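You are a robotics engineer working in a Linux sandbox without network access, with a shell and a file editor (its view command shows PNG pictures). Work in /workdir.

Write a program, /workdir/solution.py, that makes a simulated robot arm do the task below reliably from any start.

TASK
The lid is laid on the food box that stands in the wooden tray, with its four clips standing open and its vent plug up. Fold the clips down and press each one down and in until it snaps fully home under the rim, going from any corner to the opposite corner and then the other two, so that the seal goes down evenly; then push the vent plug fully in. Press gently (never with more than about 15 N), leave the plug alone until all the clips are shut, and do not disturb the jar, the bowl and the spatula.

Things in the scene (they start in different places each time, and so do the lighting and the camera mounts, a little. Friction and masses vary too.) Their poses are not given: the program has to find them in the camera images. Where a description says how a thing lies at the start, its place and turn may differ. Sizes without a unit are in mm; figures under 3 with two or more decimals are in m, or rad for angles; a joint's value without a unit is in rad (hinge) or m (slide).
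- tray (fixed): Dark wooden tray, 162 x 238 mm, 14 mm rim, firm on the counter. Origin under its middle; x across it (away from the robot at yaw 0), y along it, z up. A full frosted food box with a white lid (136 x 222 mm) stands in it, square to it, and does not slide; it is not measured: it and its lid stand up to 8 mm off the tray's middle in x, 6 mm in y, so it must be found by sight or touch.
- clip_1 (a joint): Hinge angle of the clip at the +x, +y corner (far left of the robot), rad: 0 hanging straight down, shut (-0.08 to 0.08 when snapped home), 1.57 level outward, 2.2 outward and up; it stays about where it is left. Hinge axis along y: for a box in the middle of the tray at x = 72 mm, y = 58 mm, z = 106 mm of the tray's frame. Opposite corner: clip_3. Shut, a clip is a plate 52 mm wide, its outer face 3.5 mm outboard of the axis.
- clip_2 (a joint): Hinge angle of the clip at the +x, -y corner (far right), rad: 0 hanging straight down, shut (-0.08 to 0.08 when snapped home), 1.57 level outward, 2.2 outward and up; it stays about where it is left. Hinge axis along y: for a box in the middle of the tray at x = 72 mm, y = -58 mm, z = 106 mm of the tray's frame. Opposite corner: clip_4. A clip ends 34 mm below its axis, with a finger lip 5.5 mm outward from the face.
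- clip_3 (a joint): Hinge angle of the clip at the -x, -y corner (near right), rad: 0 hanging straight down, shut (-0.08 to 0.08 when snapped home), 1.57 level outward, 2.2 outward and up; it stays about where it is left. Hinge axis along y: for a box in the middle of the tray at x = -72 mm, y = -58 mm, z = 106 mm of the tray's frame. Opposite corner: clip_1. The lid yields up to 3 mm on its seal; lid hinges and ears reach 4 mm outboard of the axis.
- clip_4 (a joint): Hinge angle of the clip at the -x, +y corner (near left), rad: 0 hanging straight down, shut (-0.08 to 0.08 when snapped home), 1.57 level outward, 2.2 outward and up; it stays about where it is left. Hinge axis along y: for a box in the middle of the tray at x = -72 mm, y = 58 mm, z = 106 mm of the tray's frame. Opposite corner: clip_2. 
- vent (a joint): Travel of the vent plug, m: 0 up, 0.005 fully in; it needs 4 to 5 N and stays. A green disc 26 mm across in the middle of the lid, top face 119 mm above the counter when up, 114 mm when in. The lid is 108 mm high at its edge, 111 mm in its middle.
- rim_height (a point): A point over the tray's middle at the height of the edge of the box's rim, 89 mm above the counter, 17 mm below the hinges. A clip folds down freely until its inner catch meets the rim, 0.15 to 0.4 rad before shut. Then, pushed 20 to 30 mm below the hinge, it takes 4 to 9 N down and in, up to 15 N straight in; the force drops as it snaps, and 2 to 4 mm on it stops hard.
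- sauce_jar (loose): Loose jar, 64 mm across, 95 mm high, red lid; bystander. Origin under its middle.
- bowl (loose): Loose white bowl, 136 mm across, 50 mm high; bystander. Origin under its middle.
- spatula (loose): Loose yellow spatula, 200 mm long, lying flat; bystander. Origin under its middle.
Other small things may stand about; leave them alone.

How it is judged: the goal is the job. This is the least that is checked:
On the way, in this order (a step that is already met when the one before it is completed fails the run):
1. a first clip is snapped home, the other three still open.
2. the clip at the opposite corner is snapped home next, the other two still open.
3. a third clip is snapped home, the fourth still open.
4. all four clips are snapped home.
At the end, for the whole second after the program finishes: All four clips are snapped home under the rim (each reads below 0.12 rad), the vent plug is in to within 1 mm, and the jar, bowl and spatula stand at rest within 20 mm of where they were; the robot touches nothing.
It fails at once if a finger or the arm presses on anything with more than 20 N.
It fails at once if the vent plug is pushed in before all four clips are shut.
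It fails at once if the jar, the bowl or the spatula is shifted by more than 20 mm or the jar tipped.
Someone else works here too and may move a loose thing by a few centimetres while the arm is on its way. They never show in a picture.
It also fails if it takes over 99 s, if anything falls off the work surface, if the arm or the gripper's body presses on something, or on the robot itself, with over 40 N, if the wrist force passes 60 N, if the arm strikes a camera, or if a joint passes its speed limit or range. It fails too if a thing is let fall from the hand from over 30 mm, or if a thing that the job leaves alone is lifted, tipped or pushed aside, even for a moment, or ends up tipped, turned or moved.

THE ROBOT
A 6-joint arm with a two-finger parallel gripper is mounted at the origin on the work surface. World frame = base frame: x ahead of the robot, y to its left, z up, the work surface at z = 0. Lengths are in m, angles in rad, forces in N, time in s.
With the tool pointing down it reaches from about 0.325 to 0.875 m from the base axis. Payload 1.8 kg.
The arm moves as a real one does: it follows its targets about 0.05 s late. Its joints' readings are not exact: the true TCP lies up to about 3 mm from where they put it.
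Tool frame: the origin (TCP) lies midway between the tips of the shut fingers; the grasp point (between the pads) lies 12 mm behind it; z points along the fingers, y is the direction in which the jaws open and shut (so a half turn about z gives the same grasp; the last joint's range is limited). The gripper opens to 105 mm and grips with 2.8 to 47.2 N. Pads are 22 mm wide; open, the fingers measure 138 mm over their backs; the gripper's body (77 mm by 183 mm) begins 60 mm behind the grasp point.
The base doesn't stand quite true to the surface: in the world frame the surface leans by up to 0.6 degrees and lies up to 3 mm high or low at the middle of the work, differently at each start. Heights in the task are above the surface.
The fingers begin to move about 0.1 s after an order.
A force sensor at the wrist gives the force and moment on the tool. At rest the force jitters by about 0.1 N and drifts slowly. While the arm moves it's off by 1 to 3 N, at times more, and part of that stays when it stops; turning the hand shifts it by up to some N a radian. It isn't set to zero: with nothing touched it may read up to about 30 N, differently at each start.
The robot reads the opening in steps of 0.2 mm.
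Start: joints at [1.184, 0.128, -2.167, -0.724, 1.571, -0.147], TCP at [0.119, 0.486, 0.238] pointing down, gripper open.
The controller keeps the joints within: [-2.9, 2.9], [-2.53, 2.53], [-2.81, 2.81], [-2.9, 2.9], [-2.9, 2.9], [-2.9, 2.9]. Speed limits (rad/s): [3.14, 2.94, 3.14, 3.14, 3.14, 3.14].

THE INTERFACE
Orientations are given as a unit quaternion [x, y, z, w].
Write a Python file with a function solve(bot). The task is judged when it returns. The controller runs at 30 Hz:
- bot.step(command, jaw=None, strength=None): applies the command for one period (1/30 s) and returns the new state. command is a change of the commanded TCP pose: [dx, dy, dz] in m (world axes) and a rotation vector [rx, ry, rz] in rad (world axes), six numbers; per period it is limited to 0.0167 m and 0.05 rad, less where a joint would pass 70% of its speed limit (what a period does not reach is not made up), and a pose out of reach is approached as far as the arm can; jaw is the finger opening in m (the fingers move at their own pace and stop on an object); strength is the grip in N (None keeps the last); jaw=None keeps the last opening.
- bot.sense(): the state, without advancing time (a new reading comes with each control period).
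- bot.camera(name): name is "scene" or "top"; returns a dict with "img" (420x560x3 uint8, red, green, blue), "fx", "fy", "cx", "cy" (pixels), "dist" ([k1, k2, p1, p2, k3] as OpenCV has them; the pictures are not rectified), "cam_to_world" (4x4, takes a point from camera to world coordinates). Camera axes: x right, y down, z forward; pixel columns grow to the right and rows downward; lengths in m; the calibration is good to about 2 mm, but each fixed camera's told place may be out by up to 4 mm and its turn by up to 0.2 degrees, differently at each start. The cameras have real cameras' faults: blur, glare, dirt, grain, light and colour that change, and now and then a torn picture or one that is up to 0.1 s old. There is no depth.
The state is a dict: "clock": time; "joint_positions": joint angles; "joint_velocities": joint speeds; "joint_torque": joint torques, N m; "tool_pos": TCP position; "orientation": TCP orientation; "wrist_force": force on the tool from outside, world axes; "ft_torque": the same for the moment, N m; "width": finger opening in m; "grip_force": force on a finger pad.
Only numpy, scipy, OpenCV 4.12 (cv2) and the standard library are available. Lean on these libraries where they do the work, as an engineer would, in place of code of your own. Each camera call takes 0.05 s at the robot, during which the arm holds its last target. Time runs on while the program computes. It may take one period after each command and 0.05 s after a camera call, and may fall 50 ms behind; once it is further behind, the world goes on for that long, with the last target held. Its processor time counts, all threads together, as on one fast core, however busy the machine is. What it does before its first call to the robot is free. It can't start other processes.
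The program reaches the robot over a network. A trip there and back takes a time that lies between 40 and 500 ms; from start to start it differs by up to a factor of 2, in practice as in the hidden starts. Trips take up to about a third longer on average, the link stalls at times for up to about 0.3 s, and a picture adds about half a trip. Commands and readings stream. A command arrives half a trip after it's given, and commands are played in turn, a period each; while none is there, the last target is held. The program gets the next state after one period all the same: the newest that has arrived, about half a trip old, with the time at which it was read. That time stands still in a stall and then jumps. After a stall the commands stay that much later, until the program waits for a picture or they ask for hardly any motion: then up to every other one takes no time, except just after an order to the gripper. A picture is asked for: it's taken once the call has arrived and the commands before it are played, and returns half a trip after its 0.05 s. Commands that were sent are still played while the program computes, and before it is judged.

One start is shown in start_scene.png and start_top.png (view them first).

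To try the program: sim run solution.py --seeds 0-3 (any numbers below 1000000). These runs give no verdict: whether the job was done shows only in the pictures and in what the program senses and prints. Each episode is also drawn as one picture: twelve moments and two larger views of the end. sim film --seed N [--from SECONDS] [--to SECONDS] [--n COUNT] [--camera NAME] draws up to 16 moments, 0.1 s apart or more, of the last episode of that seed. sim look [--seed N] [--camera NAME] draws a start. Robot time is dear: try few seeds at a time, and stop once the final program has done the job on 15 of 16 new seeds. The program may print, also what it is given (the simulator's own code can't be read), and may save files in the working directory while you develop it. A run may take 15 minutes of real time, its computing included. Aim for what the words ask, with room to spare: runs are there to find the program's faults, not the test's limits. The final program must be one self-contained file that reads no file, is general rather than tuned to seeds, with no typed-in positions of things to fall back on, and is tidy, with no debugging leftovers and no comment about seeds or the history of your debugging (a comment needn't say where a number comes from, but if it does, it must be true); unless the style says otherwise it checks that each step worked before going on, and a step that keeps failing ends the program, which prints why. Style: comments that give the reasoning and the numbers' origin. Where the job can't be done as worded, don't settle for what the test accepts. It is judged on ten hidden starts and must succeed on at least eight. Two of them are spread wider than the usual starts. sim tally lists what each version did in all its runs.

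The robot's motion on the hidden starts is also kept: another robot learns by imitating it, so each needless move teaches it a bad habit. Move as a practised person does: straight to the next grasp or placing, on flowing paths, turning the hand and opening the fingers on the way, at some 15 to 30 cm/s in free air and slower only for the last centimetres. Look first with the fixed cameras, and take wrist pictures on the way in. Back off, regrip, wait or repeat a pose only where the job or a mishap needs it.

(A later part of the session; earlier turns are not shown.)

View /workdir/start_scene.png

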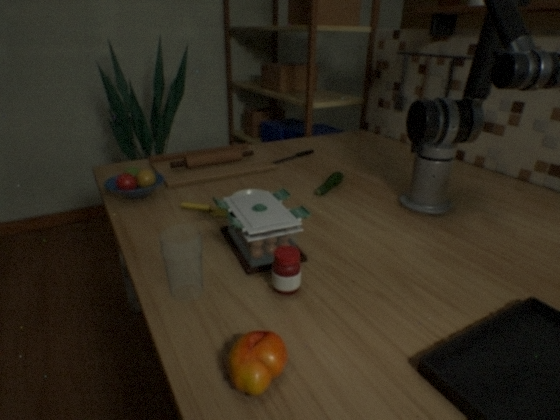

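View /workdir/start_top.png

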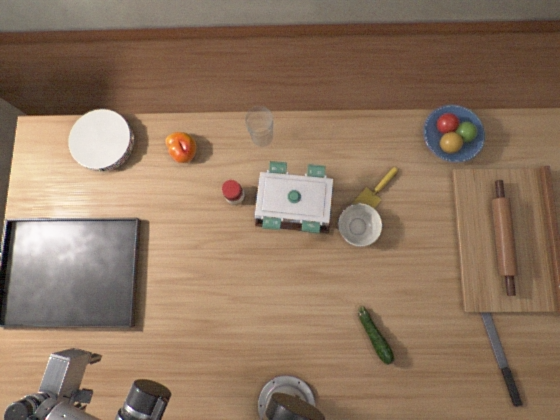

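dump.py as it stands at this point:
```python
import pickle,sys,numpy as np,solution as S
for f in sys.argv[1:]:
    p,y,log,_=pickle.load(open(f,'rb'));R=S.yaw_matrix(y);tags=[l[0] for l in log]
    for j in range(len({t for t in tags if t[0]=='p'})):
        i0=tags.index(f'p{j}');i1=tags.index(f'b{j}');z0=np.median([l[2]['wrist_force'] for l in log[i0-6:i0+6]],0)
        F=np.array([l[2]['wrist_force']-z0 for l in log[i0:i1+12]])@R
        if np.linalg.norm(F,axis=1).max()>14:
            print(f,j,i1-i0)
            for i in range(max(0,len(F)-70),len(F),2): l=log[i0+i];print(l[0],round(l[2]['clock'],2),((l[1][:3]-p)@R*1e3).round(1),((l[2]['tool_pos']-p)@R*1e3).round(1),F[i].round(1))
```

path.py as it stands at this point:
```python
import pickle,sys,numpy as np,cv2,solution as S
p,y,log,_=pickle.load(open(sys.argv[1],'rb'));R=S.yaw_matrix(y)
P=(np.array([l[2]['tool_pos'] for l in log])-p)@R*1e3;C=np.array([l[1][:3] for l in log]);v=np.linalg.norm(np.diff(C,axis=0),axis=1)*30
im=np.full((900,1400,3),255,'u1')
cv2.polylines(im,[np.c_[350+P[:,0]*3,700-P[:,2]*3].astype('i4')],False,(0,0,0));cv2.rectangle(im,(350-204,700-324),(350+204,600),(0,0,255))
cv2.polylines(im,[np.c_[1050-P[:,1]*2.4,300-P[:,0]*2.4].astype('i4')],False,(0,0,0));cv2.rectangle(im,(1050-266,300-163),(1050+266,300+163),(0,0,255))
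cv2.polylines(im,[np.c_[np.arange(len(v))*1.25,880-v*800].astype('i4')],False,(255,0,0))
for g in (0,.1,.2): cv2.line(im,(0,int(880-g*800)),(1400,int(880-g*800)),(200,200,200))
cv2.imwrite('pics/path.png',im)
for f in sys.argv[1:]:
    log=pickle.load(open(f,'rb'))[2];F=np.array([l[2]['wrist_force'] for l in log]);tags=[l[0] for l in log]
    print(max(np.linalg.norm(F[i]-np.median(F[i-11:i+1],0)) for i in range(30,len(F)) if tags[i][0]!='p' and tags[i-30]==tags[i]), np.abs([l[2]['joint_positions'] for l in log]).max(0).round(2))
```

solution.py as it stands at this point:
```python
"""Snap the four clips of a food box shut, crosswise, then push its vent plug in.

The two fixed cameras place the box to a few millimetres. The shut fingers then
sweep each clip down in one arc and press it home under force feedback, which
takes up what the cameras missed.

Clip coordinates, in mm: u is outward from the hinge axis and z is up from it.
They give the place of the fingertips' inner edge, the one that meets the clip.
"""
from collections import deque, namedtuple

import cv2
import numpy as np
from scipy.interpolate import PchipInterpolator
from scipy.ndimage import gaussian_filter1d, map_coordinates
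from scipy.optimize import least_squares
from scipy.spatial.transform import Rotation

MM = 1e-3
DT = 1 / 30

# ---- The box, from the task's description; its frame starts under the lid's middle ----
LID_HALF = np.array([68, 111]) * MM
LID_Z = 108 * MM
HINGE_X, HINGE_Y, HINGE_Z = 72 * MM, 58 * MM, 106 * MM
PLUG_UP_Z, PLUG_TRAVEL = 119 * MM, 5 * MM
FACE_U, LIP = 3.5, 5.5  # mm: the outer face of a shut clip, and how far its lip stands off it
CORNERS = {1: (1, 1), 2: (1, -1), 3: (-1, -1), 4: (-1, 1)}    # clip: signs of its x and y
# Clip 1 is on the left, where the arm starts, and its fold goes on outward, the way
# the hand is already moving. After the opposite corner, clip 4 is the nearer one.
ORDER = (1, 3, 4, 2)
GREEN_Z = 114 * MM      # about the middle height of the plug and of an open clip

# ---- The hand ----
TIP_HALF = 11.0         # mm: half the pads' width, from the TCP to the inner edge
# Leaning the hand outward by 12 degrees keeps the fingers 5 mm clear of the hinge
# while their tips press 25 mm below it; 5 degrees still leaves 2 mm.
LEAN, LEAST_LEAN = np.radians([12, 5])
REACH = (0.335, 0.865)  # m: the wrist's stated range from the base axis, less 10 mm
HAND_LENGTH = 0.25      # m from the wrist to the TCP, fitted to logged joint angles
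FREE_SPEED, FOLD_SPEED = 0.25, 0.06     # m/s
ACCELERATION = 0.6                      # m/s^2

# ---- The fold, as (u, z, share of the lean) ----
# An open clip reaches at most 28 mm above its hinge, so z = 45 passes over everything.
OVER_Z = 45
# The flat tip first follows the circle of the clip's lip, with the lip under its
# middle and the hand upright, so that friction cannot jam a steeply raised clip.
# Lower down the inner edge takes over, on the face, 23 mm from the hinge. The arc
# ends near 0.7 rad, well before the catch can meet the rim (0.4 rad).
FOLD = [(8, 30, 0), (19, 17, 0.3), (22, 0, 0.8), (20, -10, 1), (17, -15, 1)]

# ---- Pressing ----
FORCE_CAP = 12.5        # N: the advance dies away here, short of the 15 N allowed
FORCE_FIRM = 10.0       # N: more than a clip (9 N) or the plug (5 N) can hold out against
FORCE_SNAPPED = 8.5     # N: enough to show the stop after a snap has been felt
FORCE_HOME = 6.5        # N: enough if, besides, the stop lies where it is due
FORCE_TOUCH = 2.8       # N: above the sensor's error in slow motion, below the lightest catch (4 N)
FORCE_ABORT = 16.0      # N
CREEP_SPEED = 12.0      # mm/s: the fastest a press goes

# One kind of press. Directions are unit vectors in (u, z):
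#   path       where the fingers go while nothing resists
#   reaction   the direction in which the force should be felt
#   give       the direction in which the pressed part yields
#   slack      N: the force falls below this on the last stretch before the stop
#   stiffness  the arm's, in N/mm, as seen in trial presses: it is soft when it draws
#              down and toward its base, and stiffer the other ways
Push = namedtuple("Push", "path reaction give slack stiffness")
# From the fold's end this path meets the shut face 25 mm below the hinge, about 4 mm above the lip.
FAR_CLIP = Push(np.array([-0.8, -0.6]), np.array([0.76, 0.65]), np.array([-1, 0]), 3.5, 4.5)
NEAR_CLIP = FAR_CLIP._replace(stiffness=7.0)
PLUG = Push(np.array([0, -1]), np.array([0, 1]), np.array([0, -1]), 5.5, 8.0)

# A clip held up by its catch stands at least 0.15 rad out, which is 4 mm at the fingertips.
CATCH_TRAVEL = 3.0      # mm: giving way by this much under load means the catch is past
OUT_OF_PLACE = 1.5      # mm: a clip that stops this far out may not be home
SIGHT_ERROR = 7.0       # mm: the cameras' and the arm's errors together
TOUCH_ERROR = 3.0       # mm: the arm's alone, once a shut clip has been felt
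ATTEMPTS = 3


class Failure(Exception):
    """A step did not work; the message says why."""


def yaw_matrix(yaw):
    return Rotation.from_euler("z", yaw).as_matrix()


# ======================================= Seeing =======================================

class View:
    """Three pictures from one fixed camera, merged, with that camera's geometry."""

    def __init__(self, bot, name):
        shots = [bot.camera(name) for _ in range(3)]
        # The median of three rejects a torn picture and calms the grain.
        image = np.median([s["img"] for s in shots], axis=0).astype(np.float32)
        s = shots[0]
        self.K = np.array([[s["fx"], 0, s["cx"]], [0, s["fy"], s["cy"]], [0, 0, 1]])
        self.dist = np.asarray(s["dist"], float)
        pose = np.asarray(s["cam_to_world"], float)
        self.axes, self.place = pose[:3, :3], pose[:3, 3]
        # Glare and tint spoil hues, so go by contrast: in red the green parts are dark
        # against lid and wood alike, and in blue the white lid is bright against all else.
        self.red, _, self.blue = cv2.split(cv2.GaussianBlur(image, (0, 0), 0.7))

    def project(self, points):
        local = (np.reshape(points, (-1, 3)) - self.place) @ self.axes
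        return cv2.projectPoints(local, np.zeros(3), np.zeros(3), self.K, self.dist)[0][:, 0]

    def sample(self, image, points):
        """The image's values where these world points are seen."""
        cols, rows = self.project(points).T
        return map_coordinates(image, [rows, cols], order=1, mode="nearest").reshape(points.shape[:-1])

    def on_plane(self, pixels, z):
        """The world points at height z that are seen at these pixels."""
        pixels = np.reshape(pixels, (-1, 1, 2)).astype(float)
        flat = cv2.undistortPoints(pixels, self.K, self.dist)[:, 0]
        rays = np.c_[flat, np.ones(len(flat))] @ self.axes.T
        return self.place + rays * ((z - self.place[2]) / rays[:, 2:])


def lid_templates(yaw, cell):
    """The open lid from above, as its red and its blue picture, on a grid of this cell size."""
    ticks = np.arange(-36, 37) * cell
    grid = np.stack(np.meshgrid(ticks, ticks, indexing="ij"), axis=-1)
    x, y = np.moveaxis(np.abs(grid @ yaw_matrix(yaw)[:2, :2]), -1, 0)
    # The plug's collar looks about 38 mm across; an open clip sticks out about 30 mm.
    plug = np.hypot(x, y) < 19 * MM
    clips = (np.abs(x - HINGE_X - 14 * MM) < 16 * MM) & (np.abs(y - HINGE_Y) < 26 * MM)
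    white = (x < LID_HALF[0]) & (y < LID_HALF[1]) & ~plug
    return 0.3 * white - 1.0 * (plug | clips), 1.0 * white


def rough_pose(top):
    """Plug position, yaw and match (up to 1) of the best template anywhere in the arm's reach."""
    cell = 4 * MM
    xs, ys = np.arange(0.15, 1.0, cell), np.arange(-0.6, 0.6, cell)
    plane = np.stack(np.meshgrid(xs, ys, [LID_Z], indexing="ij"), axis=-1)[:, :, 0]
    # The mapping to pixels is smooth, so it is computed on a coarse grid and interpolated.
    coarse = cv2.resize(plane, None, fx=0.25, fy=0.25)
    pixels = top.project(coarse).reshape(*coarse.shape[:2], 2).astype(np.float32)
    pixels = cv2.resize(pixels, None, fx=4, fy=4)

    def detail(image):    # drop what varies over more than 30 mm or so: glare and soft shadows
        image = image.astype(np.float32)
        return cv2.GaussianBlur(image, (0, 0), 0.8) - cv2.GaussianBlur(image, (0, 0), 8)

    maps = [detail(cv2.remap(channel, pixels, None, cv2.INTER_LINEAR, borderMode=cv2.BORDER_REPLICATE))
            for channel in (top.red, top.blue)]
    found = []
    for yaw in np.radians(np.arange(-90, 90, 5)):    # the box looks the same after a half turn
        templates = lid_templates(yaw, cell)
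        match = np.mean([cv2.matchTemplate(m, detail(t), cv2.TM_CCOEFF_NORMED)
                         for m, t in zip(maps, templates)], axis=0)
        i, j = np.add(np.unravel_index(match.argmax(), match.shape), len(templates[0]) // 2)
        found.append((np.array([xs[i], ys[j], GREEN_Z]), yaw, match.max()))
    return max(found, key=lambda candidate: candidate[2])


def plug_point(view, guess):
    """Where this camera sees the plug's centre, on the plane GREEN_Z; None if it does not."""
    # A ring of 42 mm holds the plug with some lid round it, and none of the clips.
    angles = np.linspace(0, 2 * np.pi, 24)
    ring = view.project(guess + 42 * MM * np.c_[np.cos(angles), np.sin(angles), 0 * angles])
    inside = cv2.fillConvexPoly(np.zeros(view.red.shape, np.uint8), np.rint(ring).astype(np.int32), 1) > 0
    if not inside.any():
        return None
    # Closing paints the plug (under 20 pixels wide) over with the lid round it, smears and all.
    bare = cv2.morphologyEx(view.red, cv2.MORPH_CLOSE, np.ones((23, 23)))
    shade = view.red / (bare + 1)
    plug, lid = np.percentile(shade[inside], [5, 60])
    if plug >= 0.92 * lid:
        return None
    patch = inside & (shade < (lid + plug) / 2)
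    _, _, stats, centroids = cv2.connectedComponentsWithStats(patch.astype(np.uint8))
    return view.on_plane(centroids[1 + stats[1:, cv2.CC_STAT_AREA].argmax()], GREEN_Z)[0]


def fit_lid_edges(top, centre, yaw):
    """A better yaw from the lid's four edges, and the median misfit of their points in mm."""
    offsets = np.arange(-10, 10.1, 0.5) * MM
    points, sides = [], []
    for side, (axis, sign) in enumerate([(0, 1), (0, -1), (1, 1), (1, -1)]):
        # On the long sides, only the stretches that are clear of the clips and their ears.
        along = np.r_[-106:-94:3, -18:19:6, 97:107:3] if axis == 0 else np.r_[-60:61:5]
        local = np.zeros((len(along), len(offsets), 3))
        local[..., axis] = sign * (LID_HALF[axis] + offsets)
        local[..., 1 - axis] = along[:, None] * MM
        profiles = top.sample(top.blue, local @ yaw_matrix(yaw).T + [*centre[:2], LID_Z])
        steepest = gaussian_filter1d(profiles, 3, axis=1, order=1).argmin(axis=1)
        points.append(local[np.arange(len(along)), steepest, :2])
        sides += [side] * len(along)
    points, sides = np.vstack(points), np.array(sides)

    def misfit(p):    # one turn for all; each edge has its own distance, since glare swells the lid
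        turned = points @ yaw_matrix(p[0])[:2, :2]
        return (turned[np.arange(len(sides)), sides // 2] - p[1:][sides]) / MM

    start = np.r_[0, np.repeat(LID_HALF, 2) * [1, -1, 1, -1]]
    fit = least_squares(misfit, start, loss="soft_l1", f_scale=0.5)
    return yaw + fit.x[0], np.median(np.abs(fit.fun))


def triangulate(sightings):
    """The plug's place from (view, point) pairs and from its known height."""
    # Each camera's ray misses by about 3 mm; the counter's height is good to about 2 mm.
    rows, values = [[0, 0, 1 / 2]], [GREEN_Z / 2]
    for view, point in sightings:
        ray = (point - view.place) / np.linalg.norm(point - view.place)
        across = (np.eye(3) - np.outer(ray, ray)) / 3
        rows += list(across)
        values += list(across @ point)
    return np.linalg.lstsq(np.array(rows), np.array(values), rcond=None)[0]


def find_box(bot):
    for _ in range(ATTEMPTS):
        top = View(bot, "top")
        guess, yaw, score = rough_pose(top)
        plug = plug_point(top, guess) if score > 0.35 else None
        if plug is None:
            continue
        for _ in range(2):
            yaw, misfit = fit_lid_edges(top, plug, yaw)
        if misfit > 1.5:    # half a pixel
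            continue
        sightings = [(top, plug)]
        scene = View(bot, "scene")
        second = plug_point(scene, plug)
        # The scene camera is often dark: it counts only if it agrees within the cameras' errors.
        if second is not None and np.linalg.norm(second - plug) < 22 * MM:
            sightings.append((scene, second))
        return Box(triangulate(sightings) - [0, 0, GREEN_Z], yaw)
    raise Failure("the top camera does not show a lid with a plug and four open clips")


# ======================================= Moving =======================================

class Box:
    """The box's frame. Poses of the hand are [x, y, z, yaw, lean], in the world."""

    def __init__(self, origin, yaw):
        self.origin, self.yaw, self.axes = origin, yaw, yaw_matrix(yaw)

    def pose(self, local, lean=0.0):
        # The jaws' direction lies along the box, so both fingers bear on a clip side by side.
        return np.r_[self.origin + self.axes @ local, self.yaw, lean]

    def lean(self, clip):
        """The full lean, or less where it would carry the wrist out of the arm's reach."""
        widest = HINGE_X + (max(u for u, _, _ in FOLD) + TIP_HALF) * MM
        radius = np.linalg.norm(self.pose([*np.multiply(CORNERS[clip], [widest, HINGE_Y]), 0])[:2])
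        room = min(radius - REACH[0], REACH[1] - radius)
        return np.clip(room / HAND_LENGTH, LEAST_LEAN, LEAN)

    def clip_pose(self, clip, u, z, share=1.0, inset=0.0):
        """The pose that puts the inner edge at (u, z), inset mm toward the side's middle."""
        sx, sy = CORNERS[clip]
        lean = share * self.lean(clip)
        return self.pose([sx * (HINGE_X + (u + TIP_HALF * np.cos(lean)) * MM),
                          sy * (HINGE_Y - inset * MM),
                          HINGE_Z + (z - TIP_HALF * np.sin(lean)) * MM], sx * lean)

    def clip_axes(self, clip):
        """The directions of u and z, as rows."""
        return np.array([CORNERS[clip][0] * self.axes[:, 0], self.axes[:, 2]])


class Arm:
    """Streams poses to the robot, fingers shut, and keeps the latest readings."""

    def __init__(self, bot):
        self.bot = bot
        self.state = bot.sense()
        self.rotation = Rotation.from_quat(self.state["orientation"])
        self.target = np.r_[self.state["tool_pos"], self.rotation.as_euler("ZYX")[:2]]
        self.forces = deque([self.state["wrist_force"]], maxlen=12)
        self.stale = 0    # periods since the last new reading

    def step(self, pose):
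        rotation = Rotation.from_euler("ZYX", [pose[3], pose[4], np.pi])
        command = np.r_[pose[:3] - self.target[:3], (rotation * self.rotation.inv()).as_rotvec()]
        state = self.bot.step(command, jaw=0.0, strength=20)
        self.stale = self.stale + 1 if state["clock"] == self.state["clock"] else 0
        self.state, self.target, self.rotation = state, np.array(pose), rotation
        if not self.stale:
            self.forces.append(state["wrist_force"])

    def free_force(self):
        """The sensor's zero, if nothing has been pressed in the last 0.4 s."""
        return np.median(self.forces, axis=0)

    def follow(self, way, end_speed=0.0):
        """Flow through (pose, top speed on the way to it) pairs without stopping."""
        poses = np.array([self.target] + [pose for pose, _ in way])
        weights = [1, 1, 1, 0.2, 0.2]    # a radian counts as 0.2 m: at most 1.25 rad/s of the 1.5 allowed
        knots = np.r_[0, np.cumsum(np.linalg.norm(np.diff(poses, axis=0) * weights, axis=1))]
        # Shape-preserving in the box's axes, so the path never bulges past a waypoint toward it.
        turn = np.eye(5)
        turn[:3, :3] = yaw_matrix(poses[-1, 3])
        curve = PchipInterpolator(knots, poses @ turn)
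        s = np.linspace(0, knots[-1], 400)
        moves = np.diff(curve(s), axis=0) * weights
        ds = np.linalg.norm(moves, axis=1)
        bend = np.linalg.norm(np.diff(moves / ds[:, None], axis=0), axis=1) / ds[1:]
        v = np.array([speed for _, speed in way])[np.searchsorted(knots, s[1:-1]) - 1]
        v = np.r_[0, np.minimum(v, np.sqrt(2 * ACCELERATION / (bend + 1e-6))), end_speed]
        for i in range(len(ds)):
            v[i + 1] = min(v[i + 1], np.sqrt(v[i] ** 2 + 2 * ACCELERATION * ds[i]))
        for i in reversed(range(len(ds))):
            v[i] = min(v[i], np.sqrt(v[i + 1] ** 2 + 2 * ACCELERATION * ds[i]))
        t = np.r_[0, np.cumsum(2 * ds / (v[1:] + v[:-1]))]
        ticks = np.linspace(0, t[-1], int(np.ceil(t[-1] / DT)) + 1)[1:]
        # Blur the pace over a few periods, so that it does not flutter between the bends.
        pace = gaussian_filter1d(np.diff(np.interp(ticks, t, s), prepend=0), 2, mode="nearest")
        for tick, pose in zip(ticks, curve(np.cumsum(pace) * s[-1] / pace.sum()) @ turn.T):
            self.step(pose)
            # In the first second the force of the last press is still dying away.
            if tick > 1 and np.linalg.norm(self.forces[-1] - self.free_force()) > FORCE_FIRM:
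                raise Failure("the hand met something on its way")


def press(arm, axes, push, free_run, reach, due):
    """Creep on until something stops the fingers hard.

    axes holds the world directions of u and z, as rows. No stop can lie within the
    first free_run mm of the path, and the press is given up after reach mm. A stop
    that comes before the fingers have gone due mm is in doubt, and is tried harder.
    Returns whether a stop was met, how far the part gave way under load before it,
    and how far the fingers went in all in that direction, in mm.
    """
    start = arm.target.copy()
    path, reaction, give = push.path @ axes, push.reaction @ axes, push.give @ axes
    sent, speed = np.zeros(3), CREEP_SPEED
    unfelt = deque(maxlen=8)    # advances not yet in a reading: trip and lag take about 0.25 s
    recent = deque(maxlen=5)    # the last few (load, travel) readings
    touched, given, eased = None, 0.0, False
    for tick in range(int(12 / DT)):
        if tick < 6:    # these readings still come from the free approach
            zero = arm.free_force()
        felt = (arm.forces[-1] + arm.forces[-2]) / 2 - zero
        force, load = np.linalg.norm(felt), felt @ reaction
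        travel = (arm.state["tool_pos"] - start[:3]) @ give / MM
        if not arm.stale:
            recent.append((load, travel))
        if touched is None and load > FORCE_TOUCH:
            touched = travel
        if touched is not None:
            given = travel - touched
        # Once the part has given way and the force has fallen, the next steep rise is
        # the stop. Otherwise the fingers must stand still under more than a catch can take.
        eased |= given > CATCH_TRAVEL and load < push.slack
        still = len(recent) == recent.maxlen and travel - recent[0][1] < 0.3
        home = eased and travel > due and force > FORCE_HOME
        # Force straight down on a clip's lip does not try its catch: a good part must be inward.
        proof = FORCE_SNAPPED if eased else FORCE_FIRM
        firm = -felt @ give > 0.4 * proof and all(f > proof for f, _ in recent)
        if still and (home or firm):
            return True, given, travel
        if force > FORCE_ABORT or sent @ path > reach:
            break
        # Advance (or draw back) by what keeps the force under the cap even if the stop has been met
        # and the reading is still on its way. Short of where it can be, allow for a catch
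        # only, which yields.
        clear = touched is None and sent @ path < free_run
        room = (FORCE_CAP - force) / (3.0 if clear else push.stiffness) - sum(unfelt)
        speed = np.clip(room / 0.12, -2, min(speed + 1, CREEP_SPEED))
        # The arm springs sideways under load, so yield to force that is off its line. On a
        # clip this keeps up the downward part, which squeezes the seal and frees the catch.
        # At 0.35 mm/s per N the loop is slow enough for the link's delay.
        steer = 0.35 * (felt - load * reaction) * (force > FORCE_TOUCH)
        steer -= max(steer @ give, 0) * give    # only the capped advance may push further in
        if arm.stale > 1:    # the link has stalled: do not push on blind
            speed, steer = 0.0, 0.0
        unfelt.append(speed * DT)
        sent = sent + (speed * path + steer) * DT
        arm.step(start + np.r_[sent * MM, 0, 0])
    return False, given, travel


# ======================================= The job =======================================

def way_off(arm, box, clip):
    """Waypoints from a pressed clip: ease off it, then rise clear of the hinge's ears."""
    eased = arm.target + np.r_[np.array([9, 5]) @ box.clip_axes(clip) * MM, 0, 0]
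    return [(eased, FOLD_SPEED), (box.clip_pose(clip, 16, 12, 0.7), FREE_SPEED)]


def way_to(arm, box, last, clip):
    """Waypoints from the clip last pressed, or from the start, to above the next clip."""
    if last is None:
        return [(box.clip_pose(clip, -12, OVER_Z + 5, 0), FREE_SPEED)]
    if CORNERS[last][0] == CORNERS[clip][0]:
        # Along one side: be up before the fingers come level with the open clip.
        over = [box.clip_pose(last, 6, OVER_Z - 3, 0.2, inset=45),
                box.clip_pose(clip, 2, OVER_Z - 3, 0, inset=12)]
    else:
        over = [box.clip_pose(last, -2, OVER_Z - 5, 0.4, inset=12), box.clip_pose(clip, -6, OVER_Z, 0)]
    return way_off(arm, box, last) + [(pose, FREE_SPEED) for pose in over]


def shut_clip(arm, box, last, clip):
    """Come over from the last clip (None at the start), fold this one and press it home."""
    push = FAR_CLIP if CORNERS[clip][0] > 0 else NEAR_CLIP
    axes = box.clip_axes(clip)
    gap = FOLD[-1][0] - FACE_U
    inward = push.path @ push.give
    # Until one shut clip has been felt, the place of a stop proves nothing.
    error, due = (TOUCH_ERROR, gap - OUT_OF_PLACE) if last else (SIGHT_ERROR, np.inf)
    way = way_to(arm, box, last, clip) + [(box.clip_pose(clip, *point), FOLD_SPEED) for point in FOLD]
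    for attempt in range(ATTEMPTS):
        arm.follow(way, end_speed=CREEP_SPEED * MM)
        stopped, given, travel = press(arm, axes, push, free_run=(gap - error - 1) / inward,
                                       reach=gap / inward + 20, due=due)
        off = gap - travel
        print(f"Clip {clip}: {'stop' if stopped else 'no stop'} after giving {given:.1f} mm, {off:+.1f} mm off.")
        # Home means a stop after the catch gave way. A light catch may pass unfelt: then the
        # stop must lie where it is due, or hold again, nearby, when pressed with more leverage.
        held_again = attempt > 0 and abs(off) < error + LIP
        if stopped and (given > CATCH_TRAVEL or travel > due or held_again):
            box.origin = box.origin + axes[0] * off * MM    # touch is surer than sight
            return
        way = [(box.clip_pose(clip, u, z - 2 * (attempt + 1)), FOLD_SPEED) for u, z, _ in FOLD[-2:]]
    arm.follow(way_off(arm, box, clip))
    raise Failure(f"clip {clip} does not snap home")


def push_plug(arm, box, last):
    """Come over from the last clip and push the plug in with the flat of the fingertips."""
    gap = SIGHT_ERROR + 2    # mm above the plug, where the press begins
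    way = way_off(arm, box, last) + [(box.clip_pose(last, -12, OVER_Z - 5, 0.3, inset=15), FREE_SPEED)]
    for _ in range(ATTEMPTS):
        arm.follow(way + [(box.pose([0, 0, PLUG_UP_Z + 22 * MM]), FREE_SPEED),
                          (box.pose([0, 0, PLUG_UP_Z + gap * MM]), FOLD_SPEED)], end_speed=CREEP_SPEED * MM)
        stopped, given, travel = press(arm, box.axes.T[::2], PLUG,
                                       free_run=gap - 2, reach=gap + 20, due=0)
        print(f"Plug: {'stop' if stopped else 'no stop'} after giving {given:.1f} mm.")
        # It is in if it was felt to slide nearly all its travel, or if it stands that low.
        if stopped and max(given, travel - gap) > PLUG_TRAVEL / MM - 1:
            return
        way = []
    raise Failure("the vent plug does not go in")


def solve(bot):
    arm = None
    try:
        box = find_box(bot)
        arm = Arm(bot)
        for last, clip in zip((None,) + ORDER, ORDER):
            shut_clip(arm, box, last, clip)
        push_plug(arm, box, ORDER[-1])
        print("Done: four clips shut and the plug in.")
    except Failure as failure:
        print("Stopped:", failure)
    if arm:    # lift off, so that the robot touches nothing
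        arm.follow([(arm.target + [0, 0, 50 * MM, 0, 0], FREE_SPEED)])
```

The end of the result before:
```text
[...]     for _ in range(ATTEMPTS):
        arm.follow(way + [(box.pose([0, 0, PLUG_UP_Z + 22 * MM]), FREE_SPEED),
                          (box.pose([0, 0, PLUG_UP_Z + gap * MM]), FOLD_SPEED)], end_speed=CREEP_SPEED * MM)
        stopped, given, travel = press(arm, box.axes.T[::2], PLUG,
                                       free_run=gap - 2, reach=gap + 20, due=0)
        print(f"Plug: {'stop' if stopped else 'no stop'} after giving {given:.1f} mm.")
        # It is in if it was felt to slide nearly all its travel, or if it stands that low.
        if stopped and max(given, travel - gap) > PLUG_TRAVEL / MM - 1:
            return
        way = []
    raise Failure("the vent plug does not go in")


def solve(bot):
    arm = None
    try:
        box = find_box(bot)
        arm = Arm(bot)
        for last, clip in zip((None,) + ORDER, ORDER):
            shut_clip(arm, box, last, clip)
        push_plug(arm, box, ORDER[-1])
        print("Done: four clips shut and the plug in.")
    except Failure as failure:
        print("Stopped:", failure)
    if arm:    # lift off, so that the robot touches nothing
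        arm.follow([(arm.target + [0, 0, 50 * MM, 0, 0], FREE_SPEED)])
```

```bash
cd /workdir; mv data/r_* old/; cat solution.py devtail.py > dev.py; sim run dev.py --seeds 306-306 | head -3; python3 plot.py data/r_*; python3 dump.py data/r_*; python3 path.py data/r_*
```

View /workdir/pics/plot.png

```text
seed 306: ran (41.86 s, 0.06 s of it while the program computed)
  peaks (forces smoothed over 0.04 s; joint_speed as a share of its limit): {'wrist_N': 15.98, 'joint_speed': 0.5}
  printed:
data/r_549_-65.pkl 0 233
p0 11.85 [86.  59.7 76.8] [86.4 58.  75.8] [-2.5  1.8 13.4]
p0 11.92 [86.1 59.8 77. ] [86.2 58.  75.7] [-1.9  0.8 14.3]
p0 11.98 [86.2 59.8 77.3] [86.2 58.  75.7] [-1.7  0.6 14.5]
p0 12.05 [86.3 59.8 77.6] [86.1 58.1 75.6] [-1.1  0.2 15. ]
p0 12.12 [86.3 59.8 77.8] [86.1 58.1 75.7] [ 0.8 -0.8 12. ]
p0 12.18 [86.3 59.8 78. ] [86.  58.1 75.8] [ 3.3 -1.8  8.2]
p0 12.25 [86.2 59.7 78. ] [85.9 58.2 75.9] [ 4.2 -2.   7.4]
p0 12.32 [86.  59.7 77.9] [85.9 58.2 75.9] [ 4.7 -2.2  6.6]
p0 12.38 [85.8 59.6 77.8] [85.9 58.2 75.9] [ 4.8 -2.2  6.6]
p0 12.45 [85.7 59.6 77.7] [85.9 58.2 75.9] [ 4.8 -2.3  6.5]
p0 12.52 [85.7 59.5 77.7] [85.9 58.2 75.9] [ 4.8 -2.2  6.6]
p0 12.58 [85.6 59.5 77.7] [85.9 58.2 75.9] [ 4.8 -2.1  6.6]
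p0 12.65 [85.4 59.4 77.6] [85.9 58.2 75.9] [ 4.8 -2.2  6.6]
p0 12.72 [85.2 59.4 77.5] [85.9 58.2 75.9] [ 4.8 -2.2  6.6]
p0 12.78 [85.1 59.3 77.5] [85.9 58.2 75.9] [ 4.8 -2.2  6.7]
p0 12.85 [85.  59.3 77.4] [85.9 58.2 75.9] [ 4.8 -2.2  6.6]
p0 12.92 [84.9 59.2 77.4] [85.9 58.2 75.9] [ 4.7 -2.2  6.5]
p0 12.98 [84.8 59.2 77.3] [85.9 58.2 75.9] [ 4.8 -2.1  6.5]
p0 13.05 [84.6 59.1 77.2] [85.9 58.2 75.9] [ 4.8 -2.2  6.6]
p0 13.12 [84.5 59.1 77.2] [85.9 58.2 75.9] [ 4.8 -2.2  6.6]
p0 13.18 [84.4 59.  77.1] [85.9 58.2 75.9] [ 4.9 -2.1  6.5]
p0 13.25 [84.3 59.  77.1] [85.9 58.2 75.9] [ 4.8 -2.2  6.5]
p0 13.32 [84.2 58.9 77. ] [85.9 58.2 75.9] [ 4.8 -2.2  6.6]
p0 13.38 [84.  58.8 76.9] [85.9 58.2 75.9] [ 4.8 -2.2  6.6]
p0 13.45 [83.9 58.8 76.9] [85.9 58.2 75.9] [ 4.8 -2.1  6.6]
p0 13.52 [83.8 58.7 76.8] [85.9 58.2 75.9] [ 4.8 -2.1  6.7]
p0 13.58 [83.7 58.7 76.8] [85.9 58.2 75.9] [ 4.9 -2.1  6.7]
p0 13.65 [83.6 58.6 76.7] [85.7 58.2 75.8] [ 8.1 -0.8  8.6]
p0 13.72 [83.7 58.6 76.9] [85.6 58.1 75.9] [10.2  0.3  5.6]
b0 13.78 [84.6 58.6 77.2] [85.5 58.1 75.9] [11.3 -0.4  2.7]
b0 13.85 [87.1 58.6 78.1] [85.5 58.1 75.9] [11.3 -0.4  2.7]
b0 13.92 [90.6 58.6 79.9] [85.5 58.1 75.9] [11.3 -0.4  2.7]
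b0 13.98 [93.2 58.6 82.8] [85.8 58.  76.2] [3.3 2.9 4.6]
b0 14.05 [94.9 58.6 88.1] [86.8 57.5 77.2] [-0.   1.6  0.2]
b0 14.12 [96.5 58.5 96. ] [88.1 56.8 78.6] [ 0.2  0.1 -2. ]
2.1073395222576004 [1.18 0.77 2.65 1.92 1.74 0.89]
```

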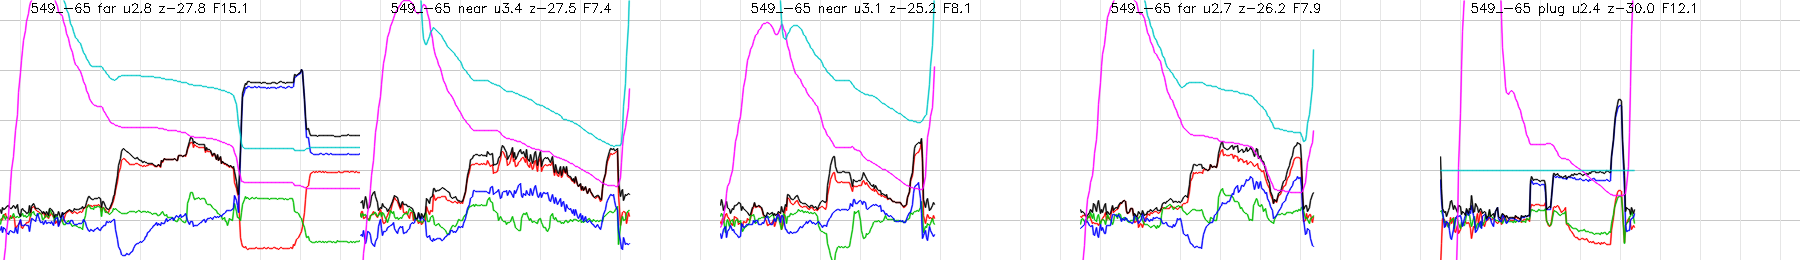

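```bash
cd /workdir; cat > lead.py <<'E'
import pickle,sys,numpy as np,solution as S
for f in sys.argv[1:]:
    p,y,log,_=pickle.load(open(f,'rb'));R=S.yaw_matrix(y);tags=[l[0] for l in log]
    for j in range(len({t for t in tags if t[0]=='p'})):
        i0=tags.index(f'p{j}');i1=tags.index(f'b{j}');z0=np.median([l[2]['wrist_force'] for l in log[i0-6:i0+6]],0)
        L=log[i0:i1+8];e=lambda P:((np.array(P)-p)@R*1e3)[:,::2]-[82.76,103.7]
        C=e([l[1][:3] for l in L]);P=e([l[2]['tool_pos'] for l in L]);F=(np.array([l[2]['wrist_force']-z0 for l in L])@R)[:,::2]
        if C[0,0]<0: continue
        k=np.argmax(P[:,0]<P[-1,0]+3.2)
        print(f[-14:],j,'at snap cmd',C[k].round(1),'pos',P[k].round(1),'F',F[k].round(1),'| min cmd z',C[:,1].min().round(1),'end',P[-1].round(1),'Fmax',F.max(0).round(1))
        if len(sys.argv)==2 and j==0:
            for i in range(15,160,5): print(C[i].round(1),P[i].round(1),F[i].round(1))
E
python3 lead.py data/r_*; python3 lead.py $(ls -t old/r_* | head -12)
```

```text
/r_549_-65.pkl 0 at snap cmd [  3.  -31.2] pos [  6.3 -23.5] F [3.2 1.9] | min cmd z -31.7 end [  3.4 -27.1] Fmax [11.3 15. ]
[ 12.5 -18.3] [ 14.9 -17.4] [ 0.8 -0.3]
[ 11.3 -19.3] [ 13.  -18.9] [ 1.3 -0.6]
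[ 11.3 -19.3] [ 11.5 -19.7] [ 1.4 -1.1]
[ 10.6 -19.8] [ 11.3 -19.7] [ 1.3 -1.1]
[  9.6 -20.5] [ 10.4 -20.3] [ 0.8 -0.1]
[  8.8 -21.1] [  9.6 -21. ] [2. 0.]
[  8.3 -21.6] [  9.3 -20.6] [ 5.3 -3. ]
[  8.3 -22.1] [  9.3 -20.5] [ 5.9 -3.4]
[  7.9 -22.8] [  9.3 -20.5] [ 5.5 -2.8]
[  7.7 -23.4] [  9.3 -20.6] [ 5.5 -2.2]
[  7.3 -24.1] [  9.3 -20.6] [ 5.4 -1.6]
[  7.  -24.6] [  9.3 -20.7] [ 5.4 -0.6]
[  6.6 -25.2] [  9.2 -20.8] [ 5.3 -0.6]
[  6.3 -25.8] [  9.  -20.9] [6.1 0.1]
[  5.9 -26.3] [  8.9 -21. ] [ 6. -0.]
[  5.6 -26.8] [  8.8 -21.1] [6.4 0.5]
[  5.3 -27.4] [  8.7 -21.3] [6.7 0.4]
[  5.1 -27.8] [  8.3 -21.5] [ 7.2 -0.6]
[  4.9 -28.3] [  8.3 -21.6] [ 7.2 -0.2]
[  4.7 -28.8] [  8.2 -21.7] [ 7.  -0.1]
[  4.4 -29.4] [  8.1 -21.8] [6.5 0.2]
[  4.1 -29.9] [  7.9 -22. ] [6.3 0.5]
[  3.7 -30.5] [  7.7 -22.1] [5.4 0.9]
[  3.2 -31. ] [  7.1 -22.5] [5.2 1.3]
[  2.5 -31.6] [  4.3 -26.5] [-1.7  6.7]
[  2.6 -31.2] [  3.7 -27.9] [-2.9 13.1]
[  2.8 -30.5] [  3.7 -27.9] [-2.8 13.3]
[  2.8 -30. ] [  3.7 -27.9] [-2.9 13.3]
[  2.9 -29.3] [  3.7 -27.9] [-2.9 13.2]
/r_549_-65.pkl 3 at snap cmd [  4.2 -27. ] pos [  6.2 -23.3] F [5.1 3.1] | min cmd z -29.6 end [  3.1 -27.1] Fmax [7.  4.4]
d/r_561_26.pkl 0 at snap cmd [ 11.1 -21.2] pos [ 13.7 -19. ] F [6.2 2.3] | min cmd z -28.4 end [ 10.5 -22.7] Fmax [10.3  6.1]
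d/r_561_26.pkl 3 at snap cmd [ 11.9 -25.1] pos [ 13.7 -22.7] F [5.7 4.7] | min cmd z -27.2 end [ 10.5 -24.7] Fmax [7.6 5. ]
/r_569_115.pkl 0 at snap cmd [  5.2 -23.6] pos [  5.3 -22.7] F [0.7 3.8] | min cmd z -27.2 end [  2.1 -23.4] Fmax [8.3 8.5]
/r_569_115.pkl 3 at snap cmd [  3.5 -24.4] pos [  4.4 -22.9] F [2.3 3.7] | min cmd z -27.0 end [  1.3 -23.6] Fmax [8.5 7.8]
/r_567_116.pkl 0 at snap cmd [  6.5 -24.3] pos [  7.  -22.4] F [3.9 2. ] | min cmd z -28.0 end [  3.8 -25.9] Fmax [ 6.2 10.3]
/r_567_116.pkl 3 at snap cmd [  4.7 -26.5] pos [  6.7 -23.8] F [4.2 3.7] | min cmd z -28.7 end [  3.5 -26.4] Fmax [5.6 6.6]
d/r_582_37.pkl 0 at snap cmd [  9.  -22.9] pos [ 10.  -21.7] F [4.2 1.4] | min cmd z -28.7 end [  6.9 -24.3] Fmax [9.1 5.5]
d/r_582_37.pkl 3 at snap cmd [  7.6 -26.7] pos [  9.7 -23.7] F [4.1 2.4] | min cmd z -29.1 end [  6.7 -26.4] Fmax [6.  5.9]
d/r_616_-1.pkl 0 at snap cmd [  4.8 -24.8] pos [  5.6 -23.3] F [0.1 5. ] | min cmd z -27.9 end [  2.4 -23.5] Fmax [8.3 6.7]
d/r_616_-1.pkl 3 at snap cmd [  0.5 -24.2] pos [  1.4 -22.7] F [0.7 6.8] | min cmd z -26.2 end [ -1.7 -22.9] Fmax [10.3  9.1]
d/r_504_18.pkl 0 at snap cmd [  6.9 -23.4] pos [  8.  -21.7] F [3.4 3. ] | min cmd z -26.6 end [  4.9 -24.4] Fmax [5.9 4.9]
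d/r_504_18.pkl 3 at snap cmd [  6.2 -25.2] pos [  8.4 -22.5] F [4.6 3.7] | min cmd z -28.0 end [  5.4 -25.8] Fmax [7.4 5.3]
ld/r_609_0.pkl 0 at snap cmd [  9.5 -23.7] pos [ 11.1 -22. ] F [3.4 2.8] | min cmd z -28.2 end [  8.  -24.3] Fmax [7.  4.2]
ld/r_609_0.pkl 3 at snap cmd [  8.6 -27.1] pos [ 10.7 -24.1] F [4.5 4.7] | min cmd z -29.6 end [  7.7 -26.6] Fmax [7.7 4.7]
/r_597_-59.pkl 0 at snap cmd [  5.7 -25.8] pos [  6.3 -24.5] F [2.9 2.1] | min cmd z -30.7 end [  3.2 -27.2] Fmax [6.  4.1]
/r_597_-59.pkl 3 at snap cmd [  4.4 -26.3] pos [  5.8 -24.4] F [4.1 3.9] | min cmd z -30.6 end [  2.7 -27.3] Fmax [6.  4.9]
d/r_567_28.pkl 0 at snap cmd [  7.1 -28.4] pos [  9.4 -23.3] F [4.2 1.6] | min cmd z -30.6 end [  6.3 -28.2] Fmax [7.4 3.4]
d/r_567_28.pkl 3 at snap cmd [  7.2 -27.4] pos [  9.3 -23.1] F [5.5 2.5] | min cmd z -29.7 end [  6.3 -27.5] Fmax [6.7 4.4]
ld/r_612_6.pkl 0 at snap cmd [  7.2 -25.9] pos [  8.4 -23.3] F [3.2 1.8] | min cmd z -29.8 end [  5.3 -27.1] Fmax [6.6 3.6]
ld/r_612_6.pkl 3 at snap cmd [  7.  -25.8] pos [  7.9 -24.4] F [4.5 3.7] | min cmd z -29.6 end [  4.9 -27. ] Fmax [6.2 4.9]
d/r_610_-4.pkl 0 at snap cmd [  6.2 -25.9] pos [  6.8 -24.4] F [3.1 1.7] | min cmd z -30.4 end [  3.8 -27.6] Fmax [6.  6.3]
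d/r_610_-4.pkl 3 at snap cmd [  4.7 -27. ] pos [  6.4 -24.5] F [4.  2.2] | min cmd z -29.6 end [  3.5 -27.8] Fmax [6.8 4.1]
/r_605_-57.pkl 0 at snap cmd [  0.6 -28.8] pos [  1.7 -27. ] F [3.3 2.3] | min cmd z -31.8 end [ -1.4 -29.8] Fmax [6.8 4.6]
/r_605_-57.pkl 3 at snap cmd [ -0.4 -26.6] pos [  1.7 -24.1] F [6.  3.8] | min cmd z -29.9 end [ -1.5 -26.5] Fmax [8.3 4.5]
```

```bash
cd /workdir; python3 - <<'E'
s=open('solution.py').read()
def r(a,b):
    global s
    assert a in s,a
    s=s.replace(a,b)
r('''        # Force straight down on a clip's lip does not try its catch: a good part must be inward.
''','''        # Force straight down or straight in does not try a catch: it must be within
        # about 30 degrees of its line.
''')
r("firm = -felt @ give > 0.4 * proof and","firm = load > 0.85 * force and")
r('''        # Advance (or draw back) by what keeps the force under the cap even if the stop has been met
        # and the reading is still on its way. Short of where it can be, allow for a catch
        # only, which yields.
''','''        # Advance, or draw back, by what keeps the force under the cap even if the stop has
        # been met and the reading is still on its way. Short of where the stop can be,
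        # allow only for a catch, which yields.
''')
r('''        travel = (arm.state["tool_pos"] - start[:3]) @ give / MM
''','''        went = (arm.state["tool_pos"] - start[:3]) / MM
        travel = went @ give
''')
r('''        if arm.stale > 1:    # the link has stalled: do not push on blind
            speed, steer = 0.0, 0.0
        unfelt.append(speed * DT)
        sent = sent + (speed * path + steer) * DT
''','''        velocity = speed * path + steer
        # Joint friction can hold the fingers up while the target sinks, and at the snap they
        # would drop onto the lip. So the target may lie 4 mm below them, or more if the
        # catch proves hard; beyond that it moves only the way the part gives.
        if steer[2] < 0 and (went - sent)[2] > 4 + 0.7 * max(force - 6, 0):
            velocity = speed * give
        if arm.stale > 1:    # the link has stalled: do not push on blind
            speed, velocity = 0.0, np.zeros(3)
        unfelt.append(speed * DT)
        sent = sent + velocity * DT
''')
open('solution.py','w').write(s)
E
mv data/r_* old/; cat solution.py devtail.py > dev.py; sim run dev.py --seeds 306-306;sim run dev.py --seeds 8-8
run(){ (cat solution.py; echo "
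_f0=find_box
def find_box(bot):
    b=_f0(bot);b.origin=b.origin+b.axes@np.array($2)*MM;return b
$3"; cat devtail.py) > dev$1.py; sim run dev$1.py --seeds $1-$1; }
run 306 "[-3,0,4]" ""; python3 plot.py data/r_*
```

View /workdir/pics/plot.png

```text
seed 306: ran (39.73 s, 0.06 s of it while the program computed)
  peaks (forces smoothed over 0.04 s; joint_speed as a share of its limit): {'wrist_N': 10.21, 'joint_speed': 0.5}
  printed:
    Clip 1: stop after giving 6.3 mm, -0.5 mm off.
    Clip 3: stop after giving 6.3 mm, -0.6 mm off.
    Clip 4: stop after giving 4.8 mm, -0.3 mm off.
    Clip 2: stop after giving 5.6 mm, -1.2 mm off.
    Plug: stop after giving 5.1 mm.
    Done: four clips shut and the plug in.
    data/r_549_-65.pkl 20.8 [ 5.492e-01 -6.550e-02  2.000e-04]
seed 306 drawn, picture: /workdir/pics/film_71_306.png
1 run
seed 8: ran (37.83 s, 0.06 s of it while the program computed)
  peaks (forces smoothed over 0.04 s; joint_speed as a share of its limit): {'wrist_N': 10.26, 'joint_speed': 0.46}
  printed:
    Clip 1: stop after giving 6.1 mm, -1.4 mm off.
    Clip 3: stop after giving 5.6 mm, -0.4 mm off.
    Clip 4: stop after giving 4.0 mm, -0.8 mm off.
    Clip 2: stop after giving 5.6 mm, -1.8 mm off.
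    Plug: stop after giving 5.0 mm.
    Done: four clips shut and the plug in.
    data/r_590_81.pkl 12.2 [ 0.5904  0.0811 -0.001 ]
seed 8 drawn, picture: /workdir/pics/film_72_8.png
1 run
seed 306: ran (38.63 s, 0.06 s of it while the program computed)
  peaks (forces smoothed over 0.04 s; joint_speed as a share of its limit): {'wrist_N': 10.19, 'joint_speed': 0.5}
  printed:
    Clip 1: stop after giving 5.0 mm, +2.3 mm off.
    Clip 3: stop after giving 5.2 mm, -0.4 mm off.
    Clip 4: stop after giving 3.9 mm, -0.4 mm off.
    Clip 2: stop after giving 4.6 mm, -1.0 mm off.
    Plug: stop after giving 5.0 mm.
    Done: four clips shut and the plug in.
    data/r_546_-66.pkl 20.8 [ 0.5464 -0.0665  0.0042]
seed 306 drawn, picture: /workdir/pics/film_73_306.png
1 run
```

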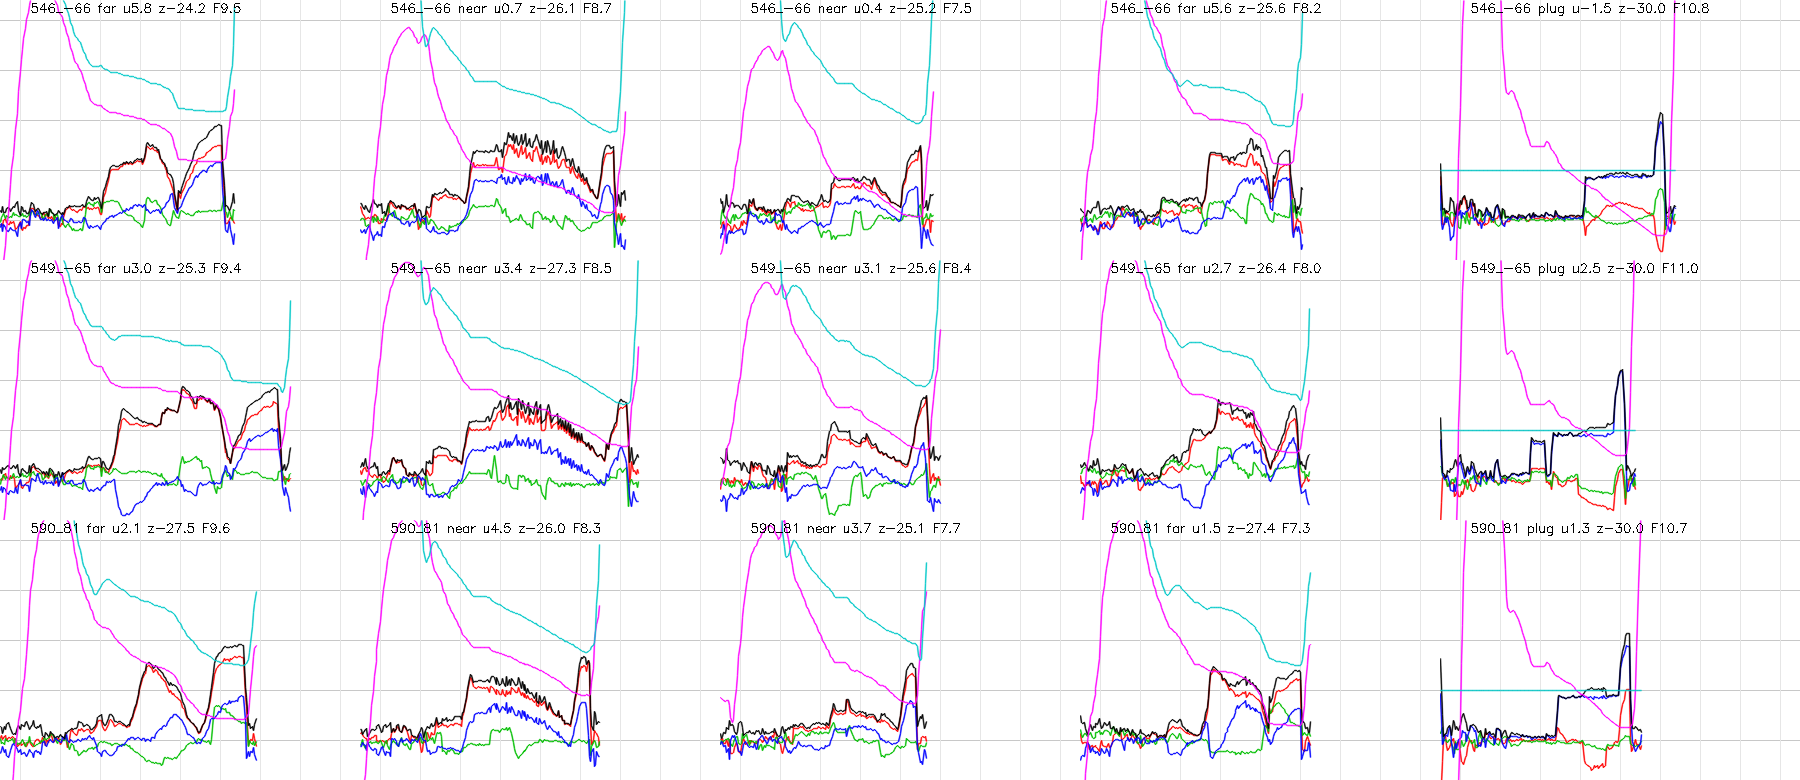

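```bash
cd /workdir; sed -i 's/travel > due and force > FORCE_HOME/travel > due and load > FORCE_HOME/' solution.py; sim run solution.py --seeds 400-415 > final.txt; grep -v -e drawn -e printed final.txt | sed "s/  peaks.*limit)://; s/ stop after giving/ /; s/^ *//" | tr '\n' ' ' | sed 's/seed /\nseed /g'; grep drawn final.txt | tail -3
```

```text

seed 400: ran (38.0 s, 0.07 s of it while the program computed) {'wrist_N': 12.27, 'joint_speed': 0.44} Clip 1:  7.2 mm, -3.2 mm off. Clip 3:  6.1 mm, -1.3 mm off. Clip 4:  4.1 mm, -0.1 mm off. Clip 2:  6.0 mm, -1.3 mm off. Plug:  5.0 mm. Done: four clips shut and the plug in. 
seed 401: ran (37.63 s, 0.06 s of it while the program computed) {'wrist_N': 10.5, 'joint_speed': 0.41} Clip 1:  6.1 mm, -0.7 mm off. Clip 3:  5.7 mm, -0.4 mm off. Clip 4:  4.5 mm, -0.8 mm off. Clip 2:  5.7 mm, -1.9 mm off. Plug:  5.0 mm. Done: four clips shut and the plug in. 
seed 402: ran (37.0 s, 0.07 s of it while the program computed) {'wrist_N': 11.77, 'joint_speed': 0.63} Clip 1:  4.9 mm, +3.7 mm off. Clip 3:  5.6 mm, -0.7 mm off. Clip 4:  4.3 mm, -0.5 mm off. Clip 2:  5.4 mm, -1.4 mm off. Plug:  5.1 mm. Done: four clips shut and the plug in. 
seed 403: ran (38.47 s, 0.06 s of it while the program computed) {'wrist_N': 12.42, 'joint_speed': 0.5} Clip 1:  5.7 mm, -1.3 mm off. Clip 3:  5.8 mm, -0.9 mm off. Clip 4:  3.6 mm, -0.4 mm off. Clip 2:  5.3 mm, -1.5 mm off. Plug:  5.0 mm. Done: four clips shut and the plug in. 
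seed 404: ran (38.04 s, 0.06 s of it while the program computed) {'wrist_N': 11.84, 'joint_speed': 0.44} Clip 1:  6.1 mm, +1.0 mm off. Clip 3:  5.4 mm, -0.3 mm off. Clip 4:  4.5 mm, -0.9 mm off. Clip 2:  5.7 mm, -2.0 mm off. Plug:  5.0 mm. Done: four clips shut and the plug in. 
seed 405: ran (37.86 s, 0.06 s of it while the program computed) {'wrist_N': 14.51, 'joint_speed': 0.51} Clip 1:  5.5 mm, +3.0 mm off. Clip 3:  5.3 mm, -0.4 mm off. Clip 4:  3.9 mm, -0.7 mm off. Clip 2:  5.6 mm, -1.6 mm off. Plug:  5.0 mm. Done: four clips shut and the plug in. 
seed 406: ran (39.53 s, 0.06 s of it while the program computed) {'wrist_N': 11.15, 'joint_speed': 0.42} Clip 1:  5.9 mm, +1.1 mm off. Clip 3:  6.3 mm, -0.9 mm off. Clip 4:  4.8 mm, -0.4 mm off. Clip 2:  5.4 mm, -1.5 mm off. Plug:  5.1 mm. Done: four clips shut and the plug in. 
seed 407: ran (39.47 s, 0.07 s of it while the program computed) {'wrist_N': 14.47, 'joint_speed': 0.68} Clip 1:  6.0 mm, -2.6 mm off. Clip 3:  4.8 mm, +0.2 mm off. Clip 4:  3.7 mm, -1.3 mm off. Clip 2:  5.4 mm, -2.2 mm off. Plug:  5.0 mm. Done: four clips shut and the plug in. 
seed 408: ran (37.69 s, 0.06 s of it while the program computed) {'wrist_N': 12.55, 'joint_speed': 0.59} Clip 1:  5.0 mm, +2.9 mm off. Clip 3:  5.0 mm, -0.3 mm off. Clip 4:  4.0 mm, -0.6 mm off. Clip 2:  5.0 mm, -1.4 mm off. Plug:  5.1 mm. Done: four clips shut and the plug in. 
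seed 409: ran (38.18 s, 0.06 s of it while the program computed) {'wrist_N': 9.91, 'joint_speed': 0.41} Clip 1:  5.6 mm, +2.6 mm off. Clip 3:  5.8 mm, -0.1 mm off. Clip 4:  4.5 mm, -1.0 mm off. Clip 2:  5.5 mm, -2.0 mm off. Plug:  5.0 mm. Done: four clips shut and the plug in. 
seed 410: ran (36.84 s, 0.07 s of it while the program computed) {'wrist_N': 11.2, 'joint_speed': 0.54} Clip 1:  6.0 mm, -0.7 mm off. Clip 3:  5.6 mm, -0.8 mm off. Clip 4:  4.2 mm, -0.3 mm off. Clip 2:  5.3 mm, -1.3 mm off. Plug:  5.1 mm. Done: four clips shut and the plug in. 
seed 411: ran (38.08 s, 0.07 s of it while the program computed) {'wrist_N': 12.42, 'joint_speed': 0.57} Clip 1:  4.7 mm, +3.1 mm off. Clip 3:  5.4 mm, -1.4 mm off. Clip 4:  3.9 mm, +0.4 mm off. Clip 2:  4.9 mm, -0.6 mm off. Plug:  5.1 mm. Done: four clips shut and the plug in. 
seed 412: ran (38.18 s, 0.06 s of it while the program computed) {'wrist_N': 13.16, 'joint_speed': 0.49} Clip 1:  5.4 mm, -0.5 mm off. Clip 3:  5.1 mm, -0.2 mm off. Clip 4:  4.0 mm, -0.7 mm off. Clip 2:  5.0 mm, -1.6 mm off. Plug:  5.1 mm. Done: four clips shut and the plug in. 
seed 413: ran (39.45 s, 0.06 s of it while the program computed) {'wrist_N': 13.99, 'joint_speed': 0.57} Clip 1:  6.8 mm, -5.8 mm off. Clip 3:  5.7 mm, -0.5 mm off. Clip 4:  4.4 mm, -0.8 mm off. Clip 2:  5.7 mm, -1.9 mm off. Plug:  5.0 mm. Done: four clips shut and the plug in. 
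seed 414: stopped at 9.56 s: joint 5 passed its speed limit (9.56 s, 0.06 s of it while the program computed) {'wrist_N': 42.86, 'joint_speed': 1.28} Clip 1: no  -0.8 mm, +8.1 mm off. Clip 1: no  0.0 mm, +16.1 mm off. Clip 1: no  0.0 mm, +16.0 mm off. 
seed 415: ran (37.98 s, 0.05 s of it while the program computed) {'wrist_N': 11.19, 'joint_speed': 0.47} Clip 1:  6.1 mm, -0.4 mm off. Clip 3:  5.9 mm, -0.8 mm off. Clip 4:  4.4 mm, -0.4 mm off. Clip 2:  5.5 mm, -1.5 mm off. Plug:  5.0 mm. Done: four clips shut and the plug in. 16 run seed 413 drawn, picture: /workdir/pics/film_89_413.png
seed 414 drawn, picture: /workdir/pics/film_89_414.png
seed 415 drawn, picture: /workdir/pics/film_89_415.png
```

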